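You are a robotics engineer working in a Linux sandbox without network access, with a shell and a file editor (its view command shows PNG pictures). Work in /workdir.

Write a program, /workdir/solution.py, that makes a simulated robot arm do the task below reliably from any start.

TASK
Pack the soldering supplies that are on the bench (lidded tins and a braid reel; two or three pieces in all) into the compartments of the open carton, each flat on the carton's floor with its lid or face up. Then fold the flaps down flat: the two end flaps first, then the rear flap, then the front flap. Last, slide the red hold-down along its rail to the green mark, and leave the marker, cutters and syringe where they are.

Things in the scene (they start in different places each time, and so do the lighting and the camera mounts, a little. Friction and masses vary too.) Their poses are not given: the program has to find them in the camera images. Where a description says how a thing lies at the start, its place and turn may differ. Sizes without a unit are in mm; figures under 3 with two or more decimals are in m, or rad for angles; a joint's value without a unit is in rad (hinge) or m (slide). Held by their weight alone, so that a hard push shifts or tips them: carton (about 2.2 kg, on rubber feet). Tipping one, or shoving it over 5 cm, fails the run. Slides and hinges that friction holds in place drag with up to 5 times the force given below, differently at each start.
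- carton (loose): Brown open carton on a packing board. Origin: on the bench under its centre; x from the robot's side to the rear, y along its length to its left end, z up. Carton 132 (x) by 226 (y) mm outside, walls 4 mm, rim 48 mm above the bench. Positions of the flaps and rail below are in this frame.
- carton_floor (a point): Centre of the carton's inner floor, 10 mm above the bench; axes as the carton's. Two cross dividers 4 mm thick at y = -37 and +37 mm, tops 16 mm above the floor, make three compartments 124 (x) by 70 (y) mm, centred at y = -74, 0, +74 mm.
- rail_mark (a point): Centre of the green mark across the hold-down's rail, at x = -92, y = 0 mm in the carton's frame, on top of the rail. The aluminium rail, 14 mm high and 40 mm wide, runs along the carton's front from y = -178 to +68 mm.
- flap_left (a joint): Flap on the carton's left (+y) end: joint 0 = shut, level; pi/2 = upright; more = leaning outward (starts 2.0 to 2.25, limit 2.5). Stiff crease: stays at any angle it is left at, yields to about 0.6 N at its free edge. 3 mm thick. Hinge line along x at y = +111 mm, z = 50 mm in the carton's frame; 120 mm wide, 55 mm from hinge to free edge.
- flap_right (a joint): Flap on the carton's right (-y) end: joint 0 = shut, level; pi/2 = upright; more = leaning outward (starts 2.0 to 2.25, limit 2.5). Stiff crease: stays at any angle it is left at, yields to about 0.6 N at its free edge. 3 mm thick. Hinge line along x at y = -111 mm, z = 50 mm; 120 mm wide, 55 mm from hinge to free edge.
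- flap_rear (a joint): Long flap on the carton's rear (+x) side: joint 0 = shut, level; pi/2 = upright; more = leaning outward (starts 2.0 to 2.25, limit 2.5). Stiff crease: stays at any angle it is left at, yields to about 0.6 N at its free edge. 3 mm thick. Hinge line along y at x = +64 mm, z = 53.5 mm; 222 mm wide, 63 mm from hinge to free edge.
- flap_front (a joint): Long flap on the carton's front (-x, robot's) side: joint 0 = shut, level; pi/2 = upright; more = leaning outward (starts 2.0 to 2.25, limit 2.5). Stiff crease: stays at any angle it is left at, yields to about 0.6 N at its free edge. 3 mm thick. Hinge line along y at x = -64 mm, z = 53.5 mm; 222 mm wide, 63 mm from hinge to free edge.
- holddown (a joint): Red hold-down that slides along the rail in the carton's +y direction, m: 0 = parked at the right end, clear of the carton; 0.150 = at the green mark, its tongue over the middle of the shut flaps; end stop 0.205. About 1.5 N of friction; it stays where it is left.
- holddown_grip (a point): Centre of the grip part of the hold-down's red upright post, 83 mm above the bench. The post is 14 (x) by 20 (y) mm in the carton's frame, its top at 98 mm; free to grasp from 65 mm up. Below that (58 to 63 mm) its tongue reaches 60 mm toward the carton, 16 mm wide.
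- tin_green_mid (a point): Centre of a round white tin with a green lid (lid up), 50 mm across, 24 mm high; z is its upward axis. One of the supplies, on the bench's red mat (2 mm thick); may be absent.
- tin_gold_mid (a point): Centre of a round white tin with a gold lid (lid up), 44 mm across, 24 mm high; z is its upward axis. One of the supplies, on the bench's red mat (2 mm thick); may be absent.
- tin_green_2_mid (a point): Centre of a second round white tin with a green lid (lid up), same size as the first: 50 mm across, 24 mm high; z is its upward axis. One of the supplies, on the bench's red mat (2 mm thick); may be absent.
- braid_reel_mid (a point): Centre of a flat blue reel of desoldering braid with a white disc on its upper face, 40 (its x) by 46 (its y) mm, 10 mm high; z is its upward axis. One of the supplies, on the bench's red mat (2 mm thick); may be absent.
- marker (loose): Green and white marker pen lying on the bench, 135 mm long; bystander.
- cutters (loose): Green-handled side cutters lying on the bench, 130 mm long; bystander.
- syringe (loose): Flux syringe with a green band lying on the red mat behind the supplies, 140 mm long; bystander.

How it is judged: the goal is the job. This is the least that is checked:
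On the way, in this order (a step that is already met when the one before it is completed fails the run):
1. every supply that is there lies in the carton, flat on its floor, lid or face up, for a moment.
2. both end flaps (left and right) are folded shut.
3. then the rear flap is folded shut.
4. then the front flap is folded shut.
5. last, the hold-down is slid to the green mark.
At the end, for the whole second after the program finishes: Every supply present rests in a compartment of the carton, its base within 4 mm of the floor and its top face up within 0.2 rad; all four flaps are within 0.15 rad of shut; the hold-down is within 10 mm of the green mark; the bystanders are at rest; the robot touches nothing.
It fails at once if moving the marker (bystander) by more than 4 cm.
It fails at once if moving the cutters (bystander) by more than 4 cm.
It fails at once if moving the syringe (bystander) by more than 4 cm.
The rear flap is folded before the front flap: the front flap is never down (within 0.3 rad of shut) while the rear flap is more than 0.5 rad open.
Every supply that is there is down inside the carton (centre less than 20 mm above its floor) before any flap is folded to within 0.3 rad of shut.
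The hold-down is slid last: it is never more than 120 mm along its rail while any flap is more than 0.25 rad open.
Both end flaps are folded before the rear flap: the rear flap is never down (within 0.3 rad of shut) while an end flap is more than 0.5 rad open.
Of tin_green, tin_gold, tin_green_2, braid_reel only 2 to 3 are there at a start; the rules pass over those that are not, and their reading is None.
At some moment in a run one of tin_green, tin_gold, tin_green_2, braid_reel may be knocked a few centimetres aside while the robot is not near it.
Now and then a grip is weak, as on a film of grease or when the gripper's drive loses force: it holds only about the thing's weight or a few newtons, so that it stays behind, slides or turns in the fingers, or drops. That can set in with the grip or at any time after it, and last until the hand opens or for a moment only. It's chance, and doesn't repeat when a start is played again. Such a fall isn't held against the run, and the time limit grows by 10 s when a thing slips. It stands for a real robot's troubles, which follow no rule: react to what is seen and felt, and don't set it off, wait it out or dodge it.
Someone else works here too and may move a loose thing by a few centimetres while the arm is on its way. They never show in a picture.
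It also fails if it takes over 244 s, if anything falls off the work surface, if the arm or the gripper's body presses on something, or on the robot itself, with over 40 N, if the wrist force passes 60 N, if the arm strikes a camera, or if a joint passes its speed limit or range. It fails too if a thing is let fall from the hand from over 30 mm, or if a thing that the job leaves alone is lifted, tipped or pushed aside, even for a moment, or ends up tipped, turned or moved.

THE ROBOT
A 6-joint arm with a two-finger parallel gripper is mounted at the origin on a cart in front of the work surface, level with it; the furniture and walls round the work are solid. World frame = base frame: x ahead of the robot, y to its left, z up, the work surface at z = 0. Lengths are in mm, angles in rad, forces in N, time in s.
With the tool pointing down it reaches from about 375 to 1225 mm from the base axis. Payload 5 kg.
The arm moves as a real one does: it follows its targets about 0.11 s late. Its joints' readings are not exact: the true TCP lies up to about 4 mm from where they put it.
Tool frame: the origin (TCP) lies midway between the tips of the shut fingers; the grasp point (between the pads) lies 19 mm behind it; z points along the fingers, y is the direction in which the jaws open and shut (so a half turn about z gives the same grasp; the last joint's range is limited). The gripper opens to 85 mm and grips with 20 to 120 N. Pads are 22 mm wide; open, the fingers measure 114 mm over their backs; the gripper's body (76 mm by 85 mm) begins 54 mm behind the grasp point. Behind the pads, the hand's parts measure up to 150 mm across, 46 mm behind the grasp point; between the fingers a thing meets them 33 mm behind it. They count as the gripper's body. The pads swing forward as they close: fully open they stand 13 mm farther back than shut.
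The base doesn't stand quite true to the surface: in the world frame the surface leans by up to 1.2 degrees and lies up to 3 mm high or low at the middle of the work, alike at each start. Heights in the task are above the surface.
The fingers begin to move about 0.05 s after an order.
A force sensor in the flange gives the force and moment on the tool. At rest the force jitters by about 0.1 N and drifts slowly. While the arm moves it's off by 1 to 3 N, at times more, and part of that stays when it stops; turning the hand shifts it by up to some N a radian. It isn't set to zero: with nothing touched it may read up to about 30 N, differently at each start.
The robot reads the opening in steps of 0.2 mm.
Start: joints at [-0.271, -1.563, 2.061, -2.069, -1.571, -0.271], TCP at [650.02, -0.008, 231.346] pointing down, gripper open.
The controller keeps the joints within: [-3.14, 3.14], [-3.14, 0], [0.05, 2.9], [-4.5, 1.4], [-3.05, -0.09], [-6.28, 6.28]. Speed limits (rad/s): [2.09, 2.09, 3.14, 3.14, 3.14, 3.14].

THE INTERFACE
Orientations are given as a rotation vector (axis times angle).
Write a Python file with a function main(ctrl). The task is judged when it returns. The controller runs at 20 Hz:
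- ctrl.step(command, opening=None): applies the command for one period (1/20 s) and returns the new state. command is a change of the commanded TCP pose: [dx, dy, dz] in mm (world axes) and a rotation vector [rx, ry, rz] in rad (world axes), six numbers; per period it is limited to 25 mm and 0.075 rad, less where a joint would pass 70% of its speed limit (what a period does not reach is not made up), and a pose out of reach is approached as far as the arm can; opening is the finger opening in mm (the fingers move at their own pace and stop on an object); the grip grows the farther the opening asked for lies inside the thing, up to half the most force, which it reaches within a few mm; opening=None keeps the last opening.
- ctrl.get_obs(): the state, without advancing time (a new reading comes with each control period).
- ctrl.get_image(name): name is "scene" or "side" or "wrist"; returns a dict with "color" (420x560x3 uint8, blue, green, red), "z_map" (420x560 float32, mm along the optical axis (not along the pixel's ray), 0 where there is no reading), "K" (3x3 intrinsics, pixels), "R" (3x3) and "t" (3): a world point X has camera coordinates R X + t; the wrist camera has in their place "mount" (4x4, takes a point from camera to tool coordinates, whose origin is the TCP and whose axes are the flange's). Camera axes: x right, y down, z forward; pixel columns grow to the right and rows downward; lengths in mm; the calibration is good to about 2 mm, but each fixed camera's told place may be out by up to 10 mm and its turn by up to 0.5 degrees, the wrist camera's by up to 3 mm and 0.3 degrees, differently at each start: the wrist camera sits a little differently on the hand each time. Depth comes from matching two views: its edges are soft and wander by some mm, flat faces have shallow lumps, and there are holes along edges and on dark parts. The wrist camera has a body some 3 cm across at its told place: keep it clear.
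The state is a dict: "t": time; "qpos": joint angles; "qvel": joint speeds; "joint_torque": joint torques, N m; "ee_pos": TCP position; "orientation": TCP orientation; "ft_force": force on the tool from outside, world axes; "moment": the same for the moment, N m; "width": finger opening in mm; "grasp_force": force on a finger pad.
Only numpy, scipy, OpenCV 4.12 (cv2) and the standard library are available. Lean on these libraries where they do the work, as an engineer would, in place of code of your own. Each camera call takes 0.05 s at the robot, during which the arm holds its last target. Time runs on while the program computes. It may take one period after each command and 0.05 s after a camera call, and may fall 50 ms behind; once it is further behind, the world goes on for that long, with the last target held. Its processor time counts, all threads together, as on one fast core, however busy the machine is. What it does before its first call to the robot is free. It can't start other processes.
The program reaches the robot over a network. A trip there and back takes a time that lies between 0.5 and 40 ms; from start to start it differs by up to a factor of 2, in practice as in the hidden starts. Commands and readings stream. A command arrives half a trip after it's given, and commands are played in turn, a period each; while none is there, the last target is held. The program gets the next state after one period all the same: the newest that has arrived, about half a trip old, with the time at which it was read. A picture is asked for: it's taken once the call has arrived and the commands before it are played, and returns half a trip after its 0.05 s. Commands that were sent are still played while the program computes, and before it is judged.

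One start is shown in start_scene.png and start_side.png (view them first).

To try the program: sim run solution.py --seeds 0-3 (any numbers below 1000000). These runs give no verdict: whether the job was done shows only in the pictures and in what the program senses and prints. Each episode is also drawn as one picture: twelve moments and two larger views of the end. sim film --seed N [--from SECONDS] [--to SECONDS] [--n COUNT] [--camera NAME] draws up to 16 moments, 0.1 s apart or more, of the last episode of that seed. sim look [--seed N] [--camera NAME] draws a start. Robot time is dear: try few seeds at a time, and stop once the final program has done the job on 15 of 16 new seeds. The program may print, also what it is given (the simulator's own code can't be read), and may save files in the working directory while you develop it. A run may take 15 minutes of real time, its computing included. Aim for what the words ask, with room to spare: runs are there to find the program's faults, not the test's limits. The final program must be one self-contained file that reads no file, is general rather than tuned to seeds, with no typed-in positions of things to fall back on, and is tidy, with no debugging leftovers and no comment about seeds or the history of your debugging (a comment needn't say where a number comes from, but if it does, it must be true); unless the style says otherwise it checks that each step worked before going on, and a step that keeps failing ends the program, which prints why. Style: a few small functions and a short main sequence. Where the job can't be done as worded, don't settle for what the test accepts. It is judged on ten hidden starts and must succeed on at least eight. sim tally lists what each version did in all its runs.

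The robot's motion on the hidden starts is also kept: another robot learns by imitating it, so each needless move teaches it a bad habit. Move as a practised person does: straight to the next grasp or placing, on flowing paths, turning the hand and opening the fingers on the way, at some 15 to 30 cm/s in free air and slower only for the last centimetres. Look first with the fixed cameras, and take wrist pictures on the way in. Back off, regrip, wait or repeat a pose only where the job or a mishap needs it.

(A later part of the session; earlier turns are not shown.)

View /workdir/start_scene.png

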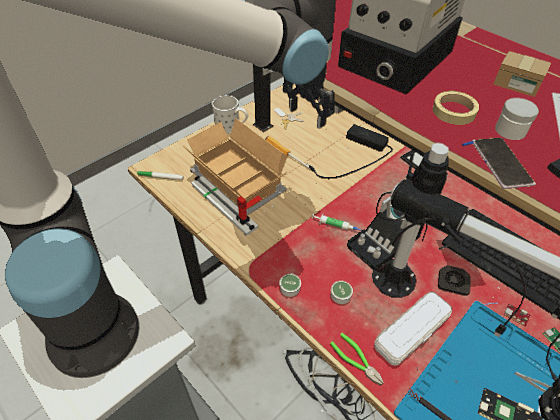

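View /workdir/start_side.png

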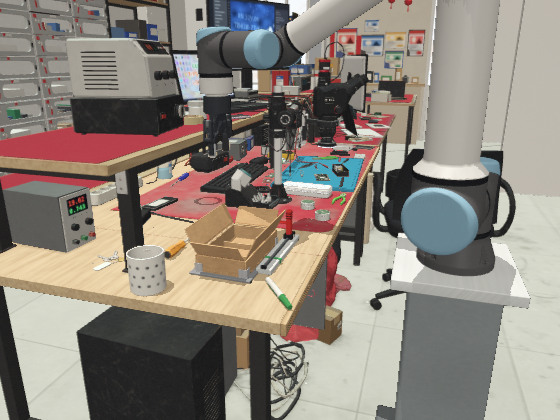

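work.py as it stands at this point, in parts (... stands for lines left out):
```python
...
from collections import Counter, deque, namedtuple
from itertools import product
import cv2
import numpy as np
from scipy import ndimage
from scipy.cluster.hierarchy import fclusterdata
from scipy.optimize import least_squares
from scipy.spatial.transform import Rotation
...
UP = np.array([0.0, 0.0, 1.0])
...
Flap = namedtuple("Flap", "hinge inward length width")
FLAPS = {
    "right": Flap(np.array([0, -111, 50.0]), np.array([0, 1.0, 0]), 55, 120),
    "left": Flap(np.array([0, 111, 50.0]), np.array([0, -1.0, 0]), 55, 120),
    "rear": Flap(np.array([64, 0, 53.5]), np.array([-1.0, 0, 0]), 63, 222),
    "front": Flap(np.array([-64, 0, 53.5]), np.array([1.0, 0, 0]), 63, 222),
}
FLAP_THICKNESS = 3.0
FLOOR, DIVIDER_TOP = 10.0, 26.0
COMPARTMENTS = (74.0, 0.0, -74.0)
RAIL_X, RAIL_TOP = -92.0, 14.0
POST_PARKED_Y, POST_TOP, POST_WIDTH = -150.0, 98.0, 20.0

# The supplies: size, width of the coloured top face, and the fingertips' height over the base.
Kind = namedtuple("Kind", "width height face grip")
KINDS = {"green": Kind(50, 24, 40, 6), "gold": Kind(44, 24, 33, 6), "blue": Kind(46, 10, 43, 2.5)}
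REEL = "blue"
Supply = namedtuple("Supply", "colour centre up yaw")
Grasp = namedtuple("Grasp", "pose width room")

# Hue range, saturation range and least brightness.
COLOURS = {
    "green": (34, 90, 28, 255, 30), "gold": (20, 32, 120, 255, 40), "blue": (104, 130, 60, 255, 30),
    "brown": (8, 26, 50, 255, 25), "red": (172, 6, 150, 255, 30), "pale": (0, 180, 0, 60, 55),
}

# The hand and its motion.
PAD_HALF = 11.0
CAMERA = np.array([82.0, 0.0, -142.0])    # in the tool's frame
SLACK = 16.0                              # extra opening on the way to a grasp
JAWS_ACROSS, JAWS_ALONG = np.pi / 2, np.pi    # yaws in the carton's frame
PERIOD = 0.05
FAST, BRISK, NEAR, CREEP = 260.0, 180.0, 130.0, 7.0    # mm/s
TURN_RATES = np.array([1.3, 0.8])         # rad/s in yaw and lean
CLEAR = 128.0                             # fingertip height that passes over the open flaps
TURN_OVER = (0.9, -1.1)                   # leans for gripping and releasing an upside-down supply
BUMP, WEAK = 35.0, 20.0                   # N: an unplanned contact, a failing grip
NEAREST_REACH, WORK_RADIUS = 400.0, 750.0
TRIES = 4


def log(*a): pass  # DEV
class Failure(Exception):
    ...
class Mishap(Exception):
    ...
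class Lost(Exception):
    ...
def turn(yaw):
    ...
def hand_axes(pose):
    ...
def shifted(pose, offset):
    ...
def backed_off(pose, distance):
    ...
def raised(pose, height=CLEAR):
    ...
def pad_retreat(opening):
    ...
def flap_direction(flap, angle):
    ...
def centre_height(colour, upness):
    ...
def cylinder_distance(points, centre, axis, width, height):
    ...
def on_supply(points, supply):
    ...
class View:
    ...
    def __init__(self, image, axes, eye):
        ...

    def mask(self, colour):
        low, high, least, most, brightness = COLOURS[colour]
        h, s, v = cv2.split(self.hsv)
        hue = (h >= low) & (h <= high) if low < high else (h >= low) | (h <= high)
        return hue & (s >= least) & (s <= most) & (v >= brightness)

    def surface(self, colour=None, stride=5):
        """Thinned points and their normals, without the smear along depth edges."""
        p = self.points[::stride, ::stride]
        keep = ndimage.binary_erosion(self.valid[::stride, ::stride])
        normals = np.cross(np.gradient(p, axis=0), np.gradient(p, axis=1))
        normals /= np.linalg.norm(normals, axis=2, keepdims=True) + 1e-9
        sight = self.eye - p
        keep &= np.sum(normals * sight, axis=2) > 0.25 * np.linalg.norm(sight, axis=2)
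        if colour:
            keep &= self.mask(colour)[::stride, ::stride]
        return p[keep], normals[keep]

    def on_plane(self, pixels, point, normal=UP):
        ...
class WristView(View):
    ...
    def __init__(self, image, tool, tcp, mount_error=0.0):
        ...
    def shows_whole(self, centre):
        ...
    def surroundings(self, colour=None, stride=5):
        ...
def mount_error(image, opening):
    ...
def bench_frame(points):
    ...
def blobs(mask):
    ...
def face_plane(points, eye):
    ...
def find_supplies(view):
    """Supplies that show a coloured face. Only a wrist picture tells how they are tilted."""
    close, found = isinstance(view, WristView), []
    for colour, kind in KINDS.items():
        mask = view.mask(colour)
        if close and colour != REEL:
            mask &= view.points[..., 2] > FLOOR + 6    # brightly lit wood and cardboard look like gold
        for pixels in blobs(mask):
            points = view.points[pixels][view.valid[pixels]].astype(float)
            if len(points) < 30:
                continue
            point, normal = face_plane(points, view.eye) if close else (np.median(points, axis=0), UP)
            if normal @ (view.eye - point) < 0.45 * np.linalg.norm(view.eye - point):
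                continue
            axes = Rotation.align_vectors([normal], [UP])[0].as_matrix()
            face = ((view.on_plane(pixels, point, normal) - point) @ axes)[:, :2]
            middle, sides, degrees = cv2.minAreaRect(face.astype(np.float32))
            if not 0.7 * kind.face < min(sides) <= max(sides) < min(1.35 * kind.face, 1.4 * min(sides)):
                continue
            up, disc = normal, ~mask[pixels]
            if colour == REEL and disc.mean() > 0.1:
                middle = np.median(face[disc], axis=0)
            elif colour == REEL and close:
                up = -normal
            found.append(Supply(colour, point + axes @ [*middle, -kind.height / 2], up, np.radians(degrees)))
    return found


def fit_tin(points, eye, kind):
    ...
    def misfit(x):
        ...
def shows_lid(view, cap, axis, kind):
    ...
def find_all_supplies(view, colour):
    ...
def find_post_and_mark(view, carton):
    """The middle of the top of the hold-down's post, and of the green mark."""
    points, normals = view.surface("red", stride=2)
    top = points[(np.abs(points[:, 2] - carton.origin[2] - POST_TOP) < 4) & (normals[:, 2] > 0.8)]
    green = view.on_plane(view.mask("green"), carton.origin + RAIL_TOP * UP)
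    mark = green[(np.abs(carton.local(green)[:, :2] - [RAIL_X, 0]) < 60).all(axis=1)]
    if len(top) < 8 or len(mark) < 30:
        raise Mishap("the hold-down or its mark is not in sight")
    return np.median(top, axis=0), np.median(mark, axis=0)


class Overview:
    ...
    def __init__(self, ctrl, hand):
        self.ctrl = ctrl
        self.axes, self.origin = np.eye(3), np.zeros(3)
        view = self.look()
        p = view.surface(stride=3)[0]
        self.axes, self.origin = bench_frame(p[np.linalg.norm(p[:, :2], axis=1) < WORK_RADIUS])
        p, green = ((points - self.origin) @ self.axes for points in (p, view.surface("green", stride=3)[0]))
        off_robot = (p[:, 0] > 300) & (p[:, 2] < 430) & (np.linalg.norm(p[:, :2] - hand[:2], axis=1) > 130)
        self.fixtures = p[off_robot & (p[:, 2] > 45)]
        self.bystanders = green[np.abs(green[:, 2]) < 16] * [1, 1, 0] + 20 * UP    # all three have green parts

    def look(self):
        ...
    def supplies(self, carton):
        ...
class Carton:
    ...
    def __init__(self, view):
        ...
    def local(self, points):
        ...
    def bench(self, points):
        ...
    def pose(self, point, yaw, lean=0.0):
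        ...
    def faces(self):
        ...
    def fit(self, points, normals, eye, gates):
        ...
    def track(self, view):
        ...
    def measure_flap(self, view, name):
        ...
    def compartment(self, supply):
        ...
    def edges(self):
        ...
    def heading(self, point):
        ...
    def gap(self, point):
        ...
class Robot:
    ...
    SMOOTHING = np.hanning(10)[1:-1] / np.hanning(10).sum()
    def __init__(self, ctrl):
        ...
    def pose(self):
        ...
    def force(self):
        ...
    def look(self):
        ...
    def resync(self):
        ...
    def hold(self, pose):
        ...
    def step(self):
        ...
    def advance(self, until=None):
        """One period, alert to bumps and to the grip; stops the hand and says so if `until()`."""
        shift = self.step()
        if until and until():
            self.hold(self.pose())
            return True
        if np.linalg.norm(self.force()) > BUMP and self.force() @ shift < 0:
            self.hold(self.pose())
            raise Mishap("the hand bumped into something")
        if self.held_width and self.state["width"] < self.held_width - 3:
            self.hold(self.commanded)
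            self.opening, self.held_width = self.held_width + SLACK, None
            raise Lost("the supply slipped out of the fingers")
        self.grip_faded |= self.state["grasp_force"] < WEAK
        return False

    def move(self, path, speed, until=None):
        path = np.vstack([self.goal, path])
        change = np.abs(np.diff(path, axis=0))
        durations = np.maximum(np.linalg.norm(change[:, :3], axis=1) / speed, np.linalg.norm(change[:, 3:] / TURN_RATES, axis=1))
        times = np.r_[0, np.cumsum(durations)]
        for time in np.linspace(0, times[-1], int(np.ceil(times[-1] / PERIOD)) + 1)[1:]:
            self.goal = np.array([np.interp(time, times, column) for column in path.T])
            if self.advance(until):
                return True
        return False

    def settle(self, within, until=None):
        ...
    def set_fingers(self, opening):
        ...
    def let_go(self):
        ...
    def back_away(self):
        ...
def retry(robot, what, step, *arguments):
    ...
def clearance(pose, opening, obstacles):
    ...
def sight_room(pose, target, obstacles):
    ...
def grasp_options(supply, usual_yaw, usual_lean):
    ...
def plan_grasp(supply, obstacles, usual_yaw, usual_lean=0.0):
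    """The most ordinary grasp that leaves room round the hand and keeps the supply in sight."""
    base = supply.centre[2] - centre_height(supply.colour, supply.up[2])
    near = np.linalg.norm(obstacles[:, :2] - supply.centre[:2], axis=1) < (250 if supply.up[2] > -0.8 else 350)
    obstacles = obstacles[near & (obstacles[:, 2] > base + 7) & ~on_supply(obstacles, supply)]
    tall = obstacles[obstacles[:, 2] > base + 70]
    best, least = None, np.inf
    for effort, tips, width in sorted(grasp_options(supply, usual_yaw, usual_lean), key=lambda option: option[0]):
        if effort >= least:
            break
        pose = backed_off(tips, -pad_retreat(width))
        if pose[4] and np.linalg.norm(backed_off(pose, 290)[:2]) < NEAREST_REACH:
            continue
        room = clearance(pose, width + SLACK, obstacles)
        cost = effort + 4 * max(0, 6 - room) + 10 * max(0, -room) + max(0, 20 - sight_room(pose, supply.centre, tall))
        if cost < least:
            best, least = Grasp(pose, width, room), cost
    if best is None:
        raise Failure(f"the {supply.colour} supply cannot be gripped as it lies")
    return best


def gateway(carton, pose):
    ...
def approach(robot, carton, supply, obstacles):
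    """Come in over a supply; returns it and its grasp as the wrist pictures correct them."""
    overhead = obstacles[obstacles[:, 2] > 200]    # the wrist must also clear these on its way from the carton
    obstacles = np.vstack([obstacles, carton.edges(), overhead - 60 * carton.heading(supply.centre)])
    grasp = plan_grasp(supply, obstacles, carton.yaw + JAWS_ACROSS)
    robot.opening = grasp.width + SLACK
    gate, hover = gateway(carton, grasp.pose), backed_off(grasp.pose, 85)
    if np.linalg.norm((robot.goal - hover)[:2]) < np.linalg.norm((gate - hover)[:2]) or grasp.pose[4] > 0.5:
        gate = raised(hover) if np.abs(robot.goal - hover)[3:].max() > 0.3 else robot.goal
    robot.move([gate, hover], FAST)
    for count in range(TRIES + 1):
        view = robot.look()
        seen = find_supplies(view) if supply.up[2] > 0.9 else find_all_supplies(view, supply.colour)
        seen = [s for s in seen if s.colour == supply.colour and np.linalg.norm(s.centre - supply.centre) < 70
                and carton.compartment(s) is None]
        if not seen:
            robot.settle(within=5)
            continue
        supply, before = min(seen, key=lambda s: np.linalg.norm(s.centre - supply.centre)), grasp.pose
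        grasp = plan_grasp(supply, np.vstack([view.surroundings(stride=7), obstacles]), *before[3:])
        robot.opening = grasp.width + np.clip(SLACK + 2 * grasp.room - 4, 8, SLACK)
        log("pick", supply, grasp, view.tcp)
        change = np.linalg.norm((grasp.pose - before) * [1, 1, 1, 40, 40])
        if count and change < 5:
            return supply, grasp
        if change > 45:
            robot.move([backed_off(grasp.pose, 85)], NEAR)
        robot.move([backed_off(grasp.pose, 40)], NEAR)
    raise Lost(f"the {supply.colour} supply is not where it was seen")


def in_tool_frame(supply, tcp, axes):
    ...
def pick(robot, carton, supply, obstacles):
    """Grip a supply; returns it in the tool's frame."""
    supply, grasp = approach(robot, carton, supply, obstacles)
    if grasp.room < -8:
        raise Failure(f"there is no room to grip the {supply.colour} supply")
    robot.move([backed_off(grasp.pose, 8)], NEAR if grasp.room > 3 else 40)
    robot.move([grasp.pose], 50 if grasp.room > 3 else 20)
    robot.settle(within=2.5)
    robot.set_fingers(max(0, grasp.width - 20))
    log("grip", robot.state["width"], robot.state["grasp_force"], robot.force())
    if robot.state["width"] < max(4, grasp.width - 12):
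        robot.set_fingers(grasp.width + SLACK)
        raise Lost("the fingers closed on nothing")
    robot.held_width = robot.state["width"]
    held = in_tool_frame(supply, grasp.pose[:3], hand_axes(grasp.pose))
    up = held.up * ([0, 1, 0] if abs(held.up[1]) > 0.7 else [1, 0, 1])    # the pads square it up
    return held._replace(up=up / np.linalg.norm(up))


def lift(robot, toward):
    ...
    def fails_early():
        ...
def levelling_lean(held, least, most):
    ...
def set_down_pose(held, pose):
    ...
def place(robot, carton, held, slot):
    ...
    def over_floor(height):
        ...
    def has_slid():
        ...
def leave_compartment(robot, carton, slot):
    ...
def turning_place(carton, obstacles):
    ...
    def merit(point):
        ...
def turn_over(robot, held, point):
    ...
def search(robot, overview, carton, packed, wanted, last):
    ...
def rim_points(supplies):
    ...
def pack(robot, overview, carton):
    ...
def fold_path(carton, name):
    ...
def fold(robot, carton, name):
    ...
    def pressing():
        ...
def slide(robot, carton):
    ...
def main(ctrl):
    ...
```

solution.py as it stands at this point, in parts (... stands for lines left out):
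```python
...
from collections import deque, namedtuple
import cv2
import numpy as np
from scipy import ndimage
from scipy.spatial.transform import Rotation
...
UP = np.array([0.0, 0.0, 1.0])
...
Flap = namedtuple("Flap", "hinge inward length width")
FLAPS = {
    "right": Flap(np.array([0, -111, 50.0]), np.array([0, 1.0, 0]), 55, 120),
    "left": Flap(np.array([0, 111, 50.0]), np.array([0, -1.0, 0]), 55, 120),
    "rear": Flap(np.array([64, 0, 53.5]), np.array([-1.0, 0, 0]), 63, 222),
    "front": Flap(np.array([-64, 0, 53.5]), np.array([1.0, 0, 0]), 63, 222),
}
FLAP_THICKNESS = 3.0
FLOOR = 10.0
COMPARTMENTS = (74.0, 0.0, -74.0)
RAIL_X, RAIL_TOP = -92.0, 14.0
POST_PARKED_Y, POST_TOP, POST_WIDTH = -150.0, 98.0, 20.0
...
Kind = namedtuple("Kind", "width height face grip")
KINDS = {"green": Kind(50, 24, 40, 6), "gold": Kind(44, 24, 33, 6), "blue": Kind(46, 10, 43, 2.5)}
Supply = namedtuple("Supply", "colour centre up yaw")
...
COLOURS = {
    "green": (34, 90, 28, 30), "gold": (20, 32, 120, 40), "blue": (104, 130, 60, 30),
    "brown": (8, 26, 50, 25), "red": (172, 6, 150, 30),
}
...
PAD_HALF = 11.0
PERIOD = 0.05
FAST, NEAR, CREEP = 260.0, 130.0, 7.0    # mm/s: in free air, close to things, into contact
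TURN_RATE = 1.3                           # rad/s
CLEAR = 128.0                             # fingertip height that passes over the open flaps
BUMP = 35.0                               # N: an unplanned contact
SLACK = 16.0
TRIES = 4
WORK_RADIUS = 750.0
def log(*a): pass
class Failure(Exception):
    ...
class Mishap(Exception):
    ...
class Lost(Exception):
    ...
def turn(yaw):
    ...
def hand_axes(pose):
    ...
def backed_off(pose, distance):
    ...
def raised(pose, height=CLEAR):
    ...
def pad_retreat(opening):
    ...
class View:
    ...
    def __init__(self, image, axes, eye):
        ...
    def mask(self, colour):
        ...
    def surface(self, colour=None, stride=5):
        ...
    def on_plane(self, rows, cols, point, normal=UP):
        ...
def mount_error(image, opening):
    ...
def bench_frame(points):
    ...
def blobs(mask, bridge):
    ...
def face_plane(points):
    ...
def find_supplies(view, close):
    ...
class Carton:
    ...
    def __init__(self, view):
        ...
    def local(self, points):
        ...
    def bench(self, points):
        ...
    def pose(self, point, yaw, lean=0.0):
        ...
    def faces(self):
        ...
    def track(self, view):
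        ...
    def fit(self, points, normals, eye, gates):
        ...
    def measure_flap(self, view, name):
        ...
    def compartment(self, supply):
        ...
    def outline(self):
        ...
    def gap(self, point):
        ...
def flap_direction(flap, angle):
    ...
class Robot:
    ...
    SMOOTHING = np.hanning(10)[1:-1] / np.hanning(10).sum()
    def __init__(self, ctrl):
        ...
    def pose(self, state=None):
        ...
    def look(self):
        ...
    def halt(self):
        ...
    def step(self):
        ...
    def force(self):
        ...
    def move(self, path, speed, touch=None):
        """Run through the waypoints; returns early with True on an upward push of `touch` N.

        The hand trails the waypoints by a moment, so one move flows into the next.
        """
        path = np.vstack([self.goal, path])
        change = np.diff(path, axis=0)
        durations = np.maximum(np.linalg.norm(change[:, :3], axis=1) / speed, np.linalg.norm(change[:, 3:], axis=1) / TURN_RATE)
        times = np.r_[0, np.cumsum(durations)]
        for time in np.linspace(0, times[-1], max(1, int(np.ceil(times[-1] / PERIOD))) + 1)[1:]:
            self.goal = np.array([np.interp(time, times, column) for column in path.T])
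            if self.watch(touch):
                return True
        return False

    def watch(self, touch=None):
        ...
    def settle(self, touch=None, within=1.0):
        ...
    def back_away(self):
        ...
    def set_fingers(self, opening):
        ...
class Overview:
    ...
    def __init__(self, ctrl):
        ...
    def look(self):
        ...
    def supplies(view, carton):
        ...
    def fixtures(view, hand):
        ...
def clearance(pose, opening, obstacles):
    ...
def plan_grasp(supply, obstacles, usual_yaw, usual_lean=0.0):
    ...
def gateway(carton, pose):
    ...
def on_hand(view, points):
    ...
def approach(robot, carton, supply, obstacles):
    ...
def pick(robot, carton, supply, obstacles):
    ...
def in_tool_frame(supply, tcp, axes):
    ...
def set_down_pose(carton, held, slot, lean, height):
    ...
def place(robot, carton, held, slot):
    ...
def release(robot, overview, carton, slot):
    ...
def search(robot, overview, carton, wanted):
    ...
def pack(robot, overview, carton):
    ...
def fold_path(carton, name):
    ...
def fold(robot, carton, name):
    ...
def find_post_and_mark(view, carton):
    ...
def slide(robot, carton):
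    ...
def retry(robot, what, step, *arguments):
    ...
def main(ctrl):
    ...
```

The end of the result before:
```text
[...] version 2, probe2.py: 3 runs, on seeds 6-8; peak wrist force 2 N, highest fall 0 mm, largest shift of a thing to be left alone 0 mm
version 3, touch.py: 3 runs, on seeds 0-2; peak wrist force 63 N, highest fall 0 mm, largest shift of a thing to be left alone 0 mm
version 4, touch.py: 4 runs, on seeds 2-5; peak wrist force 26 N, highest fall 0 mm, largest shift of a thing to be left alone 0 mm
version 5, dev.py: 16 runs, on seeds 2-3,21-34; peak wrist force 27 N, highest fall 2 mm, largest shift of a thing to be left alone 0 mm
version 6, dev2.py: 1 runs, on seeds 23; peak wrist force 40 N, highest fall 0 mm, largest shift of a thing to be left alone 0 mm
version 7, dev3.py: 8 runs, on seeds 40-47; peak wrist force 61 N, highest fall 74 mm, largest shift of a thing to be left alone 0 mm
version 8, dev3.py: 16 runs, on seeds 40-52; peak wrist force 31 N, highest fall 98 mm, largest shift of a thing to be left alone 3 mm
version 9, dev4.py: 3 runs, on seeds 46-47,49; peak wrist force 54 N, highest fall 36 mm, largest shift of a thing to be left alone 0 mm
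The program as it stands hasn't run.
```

```bash
cd /workdir && cat t13.py; ls /tmp/starts.pkl; python - <<'E'
import re
s=open('work.py').read()
def rep(a,b):
    global s
    assert s.count(a)==1,a
    s=s.replace(a,b)
rep('Kind(46, 10, 43, 2.5)','Kind(46, 10, 43, 3.7)')
rep('''            self.hold(self.commanded)
            self.opening, self.held_width''','''            self.hold(raised(self.commanded, self.pose()[2]))
            self.opening, self.held_width''')
rep('''    robot.held_width = robot.state["width"]
''','''    robot.held_width = robot.state["width"]
    robot.opening = robot.held_width - 6    # still full force, but the fingers will not shut over a dropped supply
''')
rep('''        change = np.abs(np.diff(path, axis=0))
        durations = np.maximum(np.linalg.norm(change[:, :3], axis=1) / speed, np.linalg.norm(change[:, 3:] / TURN_RATES, axis=1))
        times = np.r_[0, np.cumsum(durations)]
''','''        change = np.diff(path, axis=0)
        wrists = np.array([backed_off(pose, WRIST)[:3] for pose in path])
        leaning = np.maximum(np.abs(path[:-1, 4]), np.abs(path[1:, 4]))
        durations = [np.linalg.norm(change[:, :3], axis=1) / speed,
                     np.linalg.norm(np.diff(wrists, axis=0), axis=1) / WRIST_SPEED,
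                     np.linalg.norm(change[:, 3:] / TURN_RATES, axis=1) * (1 + leaning)]
        times = np.r_[0, np.cumsum(np.max(durations, axis=0))]
''')
rep('''CLEAR = 128.0 ''','''WRIST, WRIST_SPEED = 290.0, 330.0         # the wrist's distance behind the TCP, and its top speed
CLEAR = 128.0 ''')
rep('backed_off(pose, 290)','backed_off(pose, WRIST)')
rep('''        seen = find_supplies(view) if supply.up[2] > 0.9 else find_all_supplies(view, supply.colour)
''','''        seen = find_supplies(view) if supply.up[2] > 0.9 else find_all_supplies(view, supply.colour)
        if supply.colour == REEL and grasp.pose[4] > 0.5:
            seen.append(supply)    # a flat reel is hard to make out from so low an angle
''')
open('work.py','w').write(s)
E
```

```text
import pickle,numpy as np,work as S,sys
from collections import Counter
starts=pickle.load(open('/tmp/starts.pkl','rb'))
class F:
    def get_obs(s): return s.o
    def get_image(s,n): return s.w if n=='wrist' else s.s
res=Counter()
for k,(w,o,s) in enumerate(starts):
    c=F();c.w,c.o,c.s=w,o,s;r=S.Robot(c);ov=S.Overview(c,r.goal);ca=S.Carton(r.look());base=ov.supplies(ca)
    if not 2<=len(base)<=3: print('count',k,len(base))
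    for name,g,off in(('warm',[.93,1,1.05],0),('cool',[1.07,1,.95],0),('dark',[.7]*3,0),('bright',[1.2]*3,0),('haze',[.9]*3,14)):
        c.s=dict(s,color=np.clip(s['color']*np.array(g)+off,0,255).astype(np.uint8));L=ov.supplies(ca)
        for b in base:
            res[name,b.colour,'miss']+=not any(x.colour==b.colour and np.linalg.norm(x.centre-b.centre)<15 for x in L)
        for x in L: res[name,x.colour,'extra']+=not any(np.linalg.norm(x.centre-b.centre)<15 for b in base)
print(len(starts),{k:v for k,v in res.items() if v})
/tmp/starts.pkl
```

```bash
cd /workdir && python - <<'E'
s=open('work.py').read()
def rep(a,b):
    global s
    assert s.count(a)==1,a
    s=s.replace(a,b)
a=s.index("        change = np.diff(path, axis=0)\n"); b=s.index("        for time in np.linspace(0, times[-1]")
s=s[:a]+'''        change = np.abs(np.diff(path, axis=0))
        distance, leaning = np.linalg.norm(change[:, :3], axis=1), np.abs(np.sin(path[:, 4]))
        swing = WRIST * (change[:, 4] + change[:, 3] * np.maximum(leaning[:-1], leaning[1:]))
        durations = distance / speed, (distance + swing) / WRIST_SPEED, np.linalg.norm(change[:, 3:] / TURN_RATES, axis=1)
        times = np.r_[0, np.cumsum(np.max(durations, axis=0))]
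'''+s[b:]
open('work.py','w').write(s)
E
python t13.py
sed -e 's/"gold": (20, 32, 120/"gold": (20, 32, 105/; s/if close and colour != REEL:/if colour != REEL:/' work.py > /tmp/w2/work.py 2>/dev/null || (mkdir -p /tmp/w2 && sed -e 's/"gold": (20, 32, 120/"gold": (20, 32, 105/; s/if close and colour != REEL:/if colour != REEL:/' work.py > /tmp/w2/work.py); cp t13.py /tmp/w2/; cd /tmp/w2 && python t13.py
```

```text
59 {('warm', 'green', 'miss'): 2, ('cool', 'green', 'extra'): 1, ('dark', 'green', 'miss'): 1, ('bright', 'green', 'miss'): 2, ('haze', 'green', 'miss'): 1, ('cool', 'gold', 'miss'): 5, ('haze', 'gold', 'miss'): 1}
59 {('warm', 'green', 'miss'): 1, ('cool', 'green', 'extra'): 2, ('dark', 'green', 'miss'): 1, ('dark', 'green', 'extra'): 1, ('bright', 'green', 'miss'): 1, ('haze', 'green', 'miss'): 1, ('haze', 'green', 'extra'): 1}
bash: /tmp/w2/work.py: No such file or directory
```

```bash
cd /workdir && cat > t14.py <<'E'
import pickle,numpy as np,work as S,sys,importlib.util,cv2
sp=importlib.util.spec_from_file_location('w2','/tmp/w2/work.py');T=importlib.util.module_from_spec(sp);sp.loader.exec_module(T)
np.set_printoptions(precision=1,suppress=True,linewidth=200)
starts=pickle.load(open('/tmp/starts.pkl','rb'))
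class F:
    def get_obs(s): return s.o
    def get_image(s,n): return s.w if n=='wrist' else s.s
tiles=[]
for k,(w,o,s) in enumerate(starts):
    c=F();c.w,c.o,c.s=w,o,s
    out=[]
    for M in (S,T):
        c.s=s
        r=M.Robot(c);ov=M.Overview(c,r.goal);ca=M.Carton(r.look())
        row=[]
        for name,g,off in(('base',[1,1,1],0),('warm',[.93,1,1.05],0),('cool',[1.07,1,.95],0),('dark',[.7]*3,0),('bright',[1.2]*3,0),('haze',[.9]*3,14)):
            c.s=dict(s,color=np.clip(s['color']*np.array(g)+off,0,255).astype(np.uint8));L=ov.supplies(ca);row.append(L)
        out.append(row)
    n=[[sum(x.colour=='green' for x in L) for L in row] for row in out]
    if len(set(sum(n,[])))>1:
        print(k,n)
        best=max(sum(out,[]),key=len);print([(x.colour,x.centre) for x in best])
        p=np.mean([x.centre for x in best],0);X=ov.axes@p+ov.origin;u=s['K']@(s['R']@X+s['t']);u=(u[:2]/u[2]).astype(int)
        t=cv2.getRectSubPix(s['color'],(130,130),(float(u[0]),float(u[1])));c.s=s;m=cv2.getRectSubPix(ov.look().mask('green').astype(np.uint8)*255,(130,130),(float(u[0]),float(u[1])))
        tiles.append(cv2.resize(np.vstack([t,cv2.merge([m]*3)]),None,fx=3,fy=3,interpolation=0))
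cv2.imwrite('b.png',np.hstack(tiles))
E
python t14.py
```

View /workdir/b.png

```text
30 [[1, 0, 2, 0, 0, 0], [1, 0, 2, 0, 0, 0]]
[('green', array([ 391.8, -278.2,   14.6])), ('green', array([ 487.4, -189.7,   13.6])), ('gold', array([ 427. , -138.4,   13.4]))]
53 [[2, 1, 2, 2, 1, 2], [1, 1, 2, 2, 1, 2]]
[('green', array([ 455.2, -246.7,    7.9])), ('green', array([ 443.9, -139.2,    9.6])), ('gold', array([ 477.4, -331.3,    9.7]))]
```

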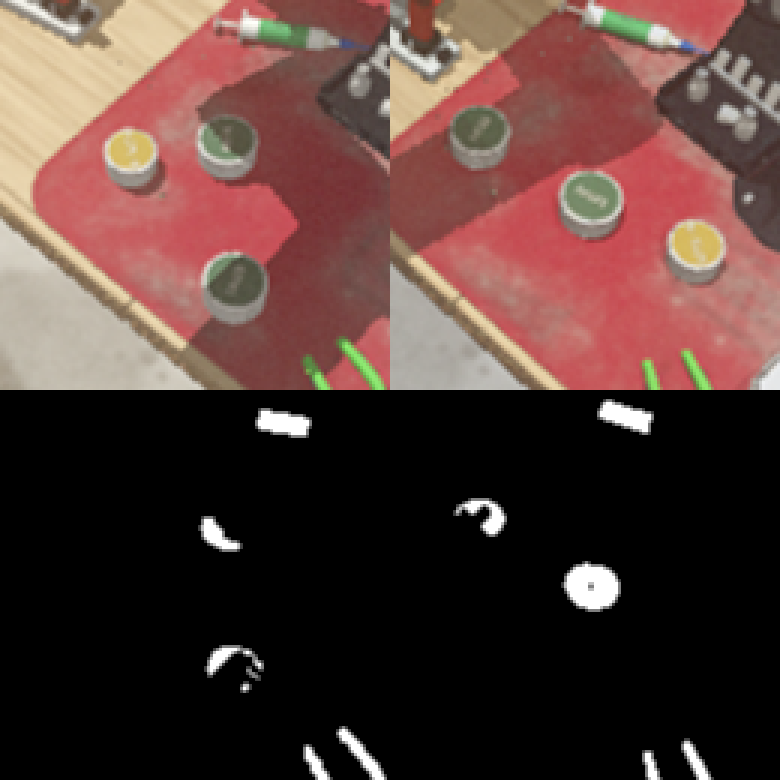

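```bash
cd /workdir && cat > t15.py <<'E'
import pickle,numpy as np,work as S,sys,cv2
np.set_printoptions(precision=0,suppress=True,linewidth=200)
starts=pickle.load(open('/tmp/starts.pkl','rb'))
class F:
    def get_obs(s): return s.o
    def get_image(s,n): return s.w if n=='wrist' else s.s
rows=[]
for k,(w,o,s) in enumerate(starts):
    c=F();c.w,c.o,c.s=w,o,s
    r=S.Robot(c);ov=S.Overview(c,r.goal);ca=S.Carton(r.look());v=ov.look()
    c.s=dict(s,color=np.clip(s['color']*np.array([1.07,1,.95]),0,255).astype(np.uint8));L=ov.supplies(ca);c.s=s
    L+=[x for x in ov.supplies(ca) if all(np.linalg.norm(x.centre-y.centre)>15 for y in L)]
    for x in L:
        if x.colour=='blue': continue
        P=v.on_plane(np.ones(v.valid.shape,bool),x.centre+12*S.UP);d=np.linalg.norm(P[:,:2]-x.centre[:2],axis=1)
        hsv=v.hsv.reshape(-1,3);lid=hsv[d<S.KINDS[x.colour].face/2-4]
        side=hsv[(np.abs(S.cylinder_distance(v.points.reshape(-1,3),x.centre,S.UP,S.KINDS[x.colour].width,24))<3)&(d>S.KINDS[x.colour].width/2+4)&(hsv[:,1]<70)]
        rows.append((x.colour,k,np.percentile(lid[:,0],[15,50,85]),np.percentile(lid[:,1],[15,50,85]),np.median(lid[:,2]),np.median(side,0)))
G=sorted([r for r in rows if r[0]=='green'],key=lambda r:r[2][0]);print(len(G))
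for r in G[:12]: print(r)
G=sorted([r for r in rows if r[0]=='gold'],key=lambda r:r[3][0]);print(len(G))
for r in G[:6]: print(r)
G.sort(key=lambda r:r[2][0])
for r in G[:4]+G[-4:]: print(r)
print(max(r[3][2] for r in rows if r[0]=='green'),min(r[3][0] for r in rows if r[0]=='green'))
E
python t15.py | sed 's/array//g; s/np.float64//g'
```

```text
81
('green', 30, ([22., 26., 49.]), ([51., 57., 62.]), (102.0), ([ 13.,  25., 144.]))
('green', 30, ([25., 29., 34.]), ([43., 49., 54.]), (88.0), ([ 13.,  28., 143.]))
('green', 53, ([27., 33., 37.]), ([49., 58., 62.]), (99.0), ([ 15.,  36., 138.]))
('green', 19, ([33., 41., 43.]), ([47., 65., 68.]), (124.0), ([ 14.,  42., 140.]))
('green', 33, ([33., 41., 43.]), ([47., 65., 68.]), (124.0), ([ 14.,  42., 140.]))
('green', 43, ([35., 42., 44.]), ([46., 60., 64.]), (124.0), ([ 14.,  41., 124.]))
('green', 44, ([37., 45., 46.]), ([45., 62., 66.]), (129.0), ([ 11.,  40., 131.]))
('green', 8, ([37., 44., 45.]), ([47., 62., 65.]), (130.0), ([ 17.,  31., 166.]))
('green', 10, ([38., 45., 46.]), ([43., 56., 60.]), (131.0), ([ 16.,  27., 163.]))
('green', 15, ([38., 48., 49.]), ([42., 57., 59.]), (134.0), ([ 13.,  36., 144.]))
('green', 43, ([38., 47., 48.]), ([42., 60., 63.]), (139.0), ([ 13.,  41., 121.]))
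('green', 14, ([38., 52., 54.]), ([50., 67., 70.]), (138.0), ([ 19.,  34., 148.]))
37
('gold', 58, ([23., 24., 24.]), ([ 88., 126., 137.]), (195.0), ([ 19.,  16., 130.]))
('gold', 57, ([24., 24., 24.]), ([ 89., 131., 144.]), (195.0), ([ 30.,  11., 129.]))
('gold', 45, ([24., 24., 24.]), ([ 90., 128., 141.]), (203.5), ([ 60.,  11., 118.]))
('gold', 52, ([23., 24., 24.]), ([ 91., 128., 144.]), (206.0), ([ 26.,  14., 124.]))
('gold', 13, ([23., 23., 24.]), ([ 94., 132., 145.]), (214.0), ([ 15.,  25., 118.]))
('gold', 43, ([22., 23., 23.]), ([ 95., 131., 143.]), (212.0), ([ 12.,  42., 122.]))
('gold', 44, ([21., 22., 22.]), ([103., 136., 148.]), (188.0), ([ 14.,  39., 132.]))
('gold', 5, ([21., 22., 22.]), ([116., 140., 152.]), (148.0), ([ 16.,  28., 123.]))
('gold', 19, ([22., 22., 22.]), ([107., 140., 150.]), (198.0), ([ 14.,  40., 142.]))
('gold', 33, ([22., 22., 22.]), ([107., 140., 150.]), (198.0), ([ 14.,  40., 142.]))
('gold', 45, ([24., 24., 24.]), ([ 90., 128., 141.]), (203.5), ([ 60.,  11., 118.]))
('gold', 50, ([24., 24., 24.]), ([102., 130., 143.]), (197.0), ([ 18.,  14., 158.]))
('gold', 31, ([24., 24., 24.]), ([102., 131., 140.]), (213.0), ([ 20.,  16., 128.]))
('gold', 40, ([24., 24., 24.]), ([102., 131., 140.]), (213.0), ([ 20.,  16., 128.]))
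74.0 31.0
```

```bash
cd /workdir && cp work.py /tmp/w2/work.py && python - <<'E'
s=open('work.py').read()
def rep(a,b):
    global s
    assert s.count(a)==1,a
    s=s.replace(a,b)
a=s.index("# Hue range, saturation"); b=s.index("# The hand and its motion.")
s=s[:a]+'''# Lower and upper corners of boxes in hue, saturation and brightness.
COLOURS = {
    "green": [((34, 28, 30), (90, 255, 255)), ((21, 36, 30), (34, 85, 125))],    # olive in warm shade
    "bright green": [((34, 28, 30), (90, 255, 255))],
    "gold": [((20, 108, 40), (32, 255, 255))],
    "blue": [((104, 60, 30), (130, 255, 255))],
    "brown": [((8, 50, 25), (26, 255, 255))],
    "red": [((0, 150, 30), (6, 255, 255)), ((172, 150, 30), (180, 255, 255))],
    "pale": [((0, 0, 55), (180, 60, 255))],
}

'''+s[b:]
a=s.index("        low, high, least, most, brightness"); b=s.index("    def surface(self")
s=s[:a]+'''        return np.any([cv2.inRange(self.hsv, low, high) for low, high in COLOURS[colour]], axis=0)

'''+s[b:]
rep('view.mask("green"), carton','view.mask("bright green"), carton')
rep('view.surface("green", stride=3)','view.surface("bright green", stride=3)')
rep('if close and colour != REEL:','if colour != REEL:')
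open('work.py','w').write(s)
E
python t13.py; python t14.py; cat t9.py rec.py; ls data | wc -l; ls data | head -80
```

```text
59 {('warm', 'green', 'miss'): 1, ('warm', 'green', 'extra'): 6, ('bright', 'green', 'extra'): 3}
4 [[2, 1, 2, 2, 2, 2], [2, 2, 2, 2, 2, 2]]
[('green', array([ 482.7, -326.6,   10. ])), ('green', array([ 410.2, -184.4,    6.9])), ('gold', array([ 426.1, -274.2,    9.8]))]
12 [[2, 3, 2, 2, 2, 2], [2, 2, 2, 2, 2, 2]]
[('green', array([-64.8, -47.6,  25.7])), ('green', array([ 503.8, -291.9,   13.7])), ('green', array([ 504.1, -173.1,    9.2])), ('blue', array([ 402.5, -229.2,    2.2]))]
17 [[1, 2, 1, 1, 1, 1], [1, 1, 1, 1, 1, 1]]
[('green', array([ 57. , -71. ,  13.6])), ('green', array([ 472.4, -343.6,   10.9])), ('gold', array([ 505.4, -219.5,   11.3])), ('blue', array([560.9, -93.9,   2.9]))]
22 [[1, 1, 1, 1, 2, 1], [1, 1, 1, 1, 1, 1]]
[('green', array([ 626.5, -148. ,    9.7])), ('green', array([417.1, 107.2,   5.8])), ('blue', array([ 458. , -320. ,    2.9]))]
25 [[2, 3, 2, 2, 2, 2], [2, 2, 2, 2, 2, 2]]
[('green', array([ 427.9, -204.4,   15.6])), ('green', array([ 643.1, -314.7,   16.5])), ('green', array([ 458.4, -123.3,    8.2]))]
29 [[2, 3, 2, 2, 2, 2], [2, 2, 2, 2, 2, 2]]
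[('green', array([-10.2, -84. ,  20.3])), ('green', array([ 412.8, -217.8,   10.2])), ('green', array([ 415.2, -137.9,   13.5])), ('blue', array([ 485. , -361.6,   -0.6]))]
30 [[2, 2, 2, 2, 2, 2], [1, 0, 2, 0, 0, 0]]
[('green', array([ 391. , -278.2,   14.2])), ('green', array([ 487.9, -189.6,   13.3])), ('gold', array([ 426.3, -137.5,   13.4]))]
38 [[1, 1, 1, 1, 2, 1], [1, 1, 1, 1, 1, 1]]
[('green', array([ 626.5, -148. ,    9.7])), ('green', array([417.1, 107.2,   5.8])), ('blue', array([ 458. , -320. ,    2.9]))]
39 [[2, 3, 2, 2, 2, 2], [2, 2, 2, 2, 2, 2]]
[('green', array([ 427.9, -204.4,   15.6])), ('green', array([ 643.1, -314.7,   16.5])), ('green', array([ 458.4, -123.3,    8.2]))]
41 [[1, 1, 1, 1, 2, 1], [1, 1, 1, 1, 1, 1]]
[('green', array([ 626.5, -148. ,    9.7])), ('green', array([417.1, 107.2,   5.8])), ('blue', array([ 458. , -320. ,    2.9]))]
42 [[2, 3, 2, 2, 2, 2], [2, 2, 2, 2, 2, 2]]
[('green', array([ 427.9, -204.4,   15.6])), ('green', array([ 643.1, -314.7,   16.5])), ('green', array([ 458.4, -123.3,    8.2]))]
53 [[2, 2, 2, 2, 2, 2], [2, 1, 2, 2, 1, 2]]
[('green', array([ 452.7, -248.9,    8.6])), ('green', array([ 436.3, -140.9,    9.6])), ('gold', array([ 477.4, -331.3,    9.7]))]
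import pickle,glob,numpy as np,work as S,time,sys
np.set_printoptions(precision=2,suppress=True,linewidth=250,legacy='1.25')
S.log=print
def replay(f):
    log,pics=pickle.load(open(f,'rb'))
    class F:
        p=pics[0];flip=0
        def get_obs(s): s.flip^=1;return s.p[2] if s.flip else s.p[3]
        def get_image(s,n): return s.p[1] if s.p[0]==n else [p for p in pics if p[0]==n][0][1]
    c=F();r=S.Robot(c);ca=S.Carton(r.look())
    def view(i): c.p=pics[i];c.flip=0;return r.look()
    return c,r,ca,view,pics
if __name__=='__main__':
  for f,idx in(('data/d_77623324836.pkl',(8,10,12)),('data/d_90497153394.pkl',(14,16,18)),('data/d_121964991561.pkl',(8,10,12))):
    c,r,ca,view,pics=replay(f)
    for i in idx:
        v=view(i);t=time.time();L=S.find_all_supplies(v);print(f,i,round(time.time()-t,2))
        for s in L:
            t=time.time();g=S.plan_grasp(s,np.vstack([v.surroundings(stride=7),ca.edges()]),ca.yaw+1.57)
            print('    ',s.colour,ca.local(s.centre),s.up,g,round(time.time()-t,2))
import pickle,time,numpy as np,traceback
class Rec:
    def __init__(s,c): s.c=c;s.log=[];s.pics=[];s.msgs=[]
    def get_obs(s): return s.c.get_obs()
    def step(s,cmd,op=None):
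        o=s.c.step(cmd,op);s.log.append((o,np.array(cmd),op));return o
    def get_image(s,n):
        b=s.c.get_obs();im=s.c.get_image(n);s.pics.append((n,im,b,s.c.get_obs()));return im
    def save(s,tag):
        f=f'data/{tag}_{time.time_ns()%10**12}.pkl';pickle.dump((s.log,s.pics[:38]),open(f,'wb'));print('saved',f)
62
d_106615404222.pkl
d_120970413300.pkl
d_121964991561.pkl
d_147927006681.pkl
d_151920025207.pkl
d_156092445751.pkl
d_398542649466.pkl
d_401492403136.pkl
d_413109040275.pkl
d_457738109936.pkl
d_474804917893.pkl
d_497077280664.pkl
d_523587559125.pkl
d_534837981912.pkl
d_639852053509.pkl
d_648365053618.pkl
d_660500523068.pkl
d_670810536507.pkl
d_683128002502.pkl
d_716574616660.pkl
d_716740457104.pkl
d_718454177349.pkl
d_721787854544.pkl
d_77623324836.pkl
d_782810372816.pkl
d_90497153394.pkl
d_942738503400.pkl
q_883850138143.pkl
r_113375448242.pkl
r_118751050287.pkl
r_121285281800.pkl
r_145197166333.pkl
r_217397677949.pkl
r_25191914199.pkl
r_263267343058.pkl
r_38667392147.pkl
r_40690645664.pkl
r_500237308982.pkl
r_550804933721.pkl
r_552653145813.pkl
r_555975201379.pkl
r_590162515011.pkl
r_665787407153.pkl
r_9595225343.pkl
s_1799224893137843600.pkl
s_1799224893139848632.pkl
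s_1799224893170949794.pkl
s_1799224893208646291.pkl
s_1799224901015719105.pkl
s_1799224901236403823.pkl
s_1799226152893032527.pkl
s_1799226153068563813.pkl
s_1799226153230918059.pkl
s_1799226153727056454.pkl
s_1799226162170808703.pkl
s_1799226162614841051.pkl
s_1799226162807228058.pkl
s_1799226163991311405.pkl
s_1799226170685757673.pkl
s_1799226170860421998.pkl
s_1799226171289515105.pkl
s_1799226173289209695.pkl
```

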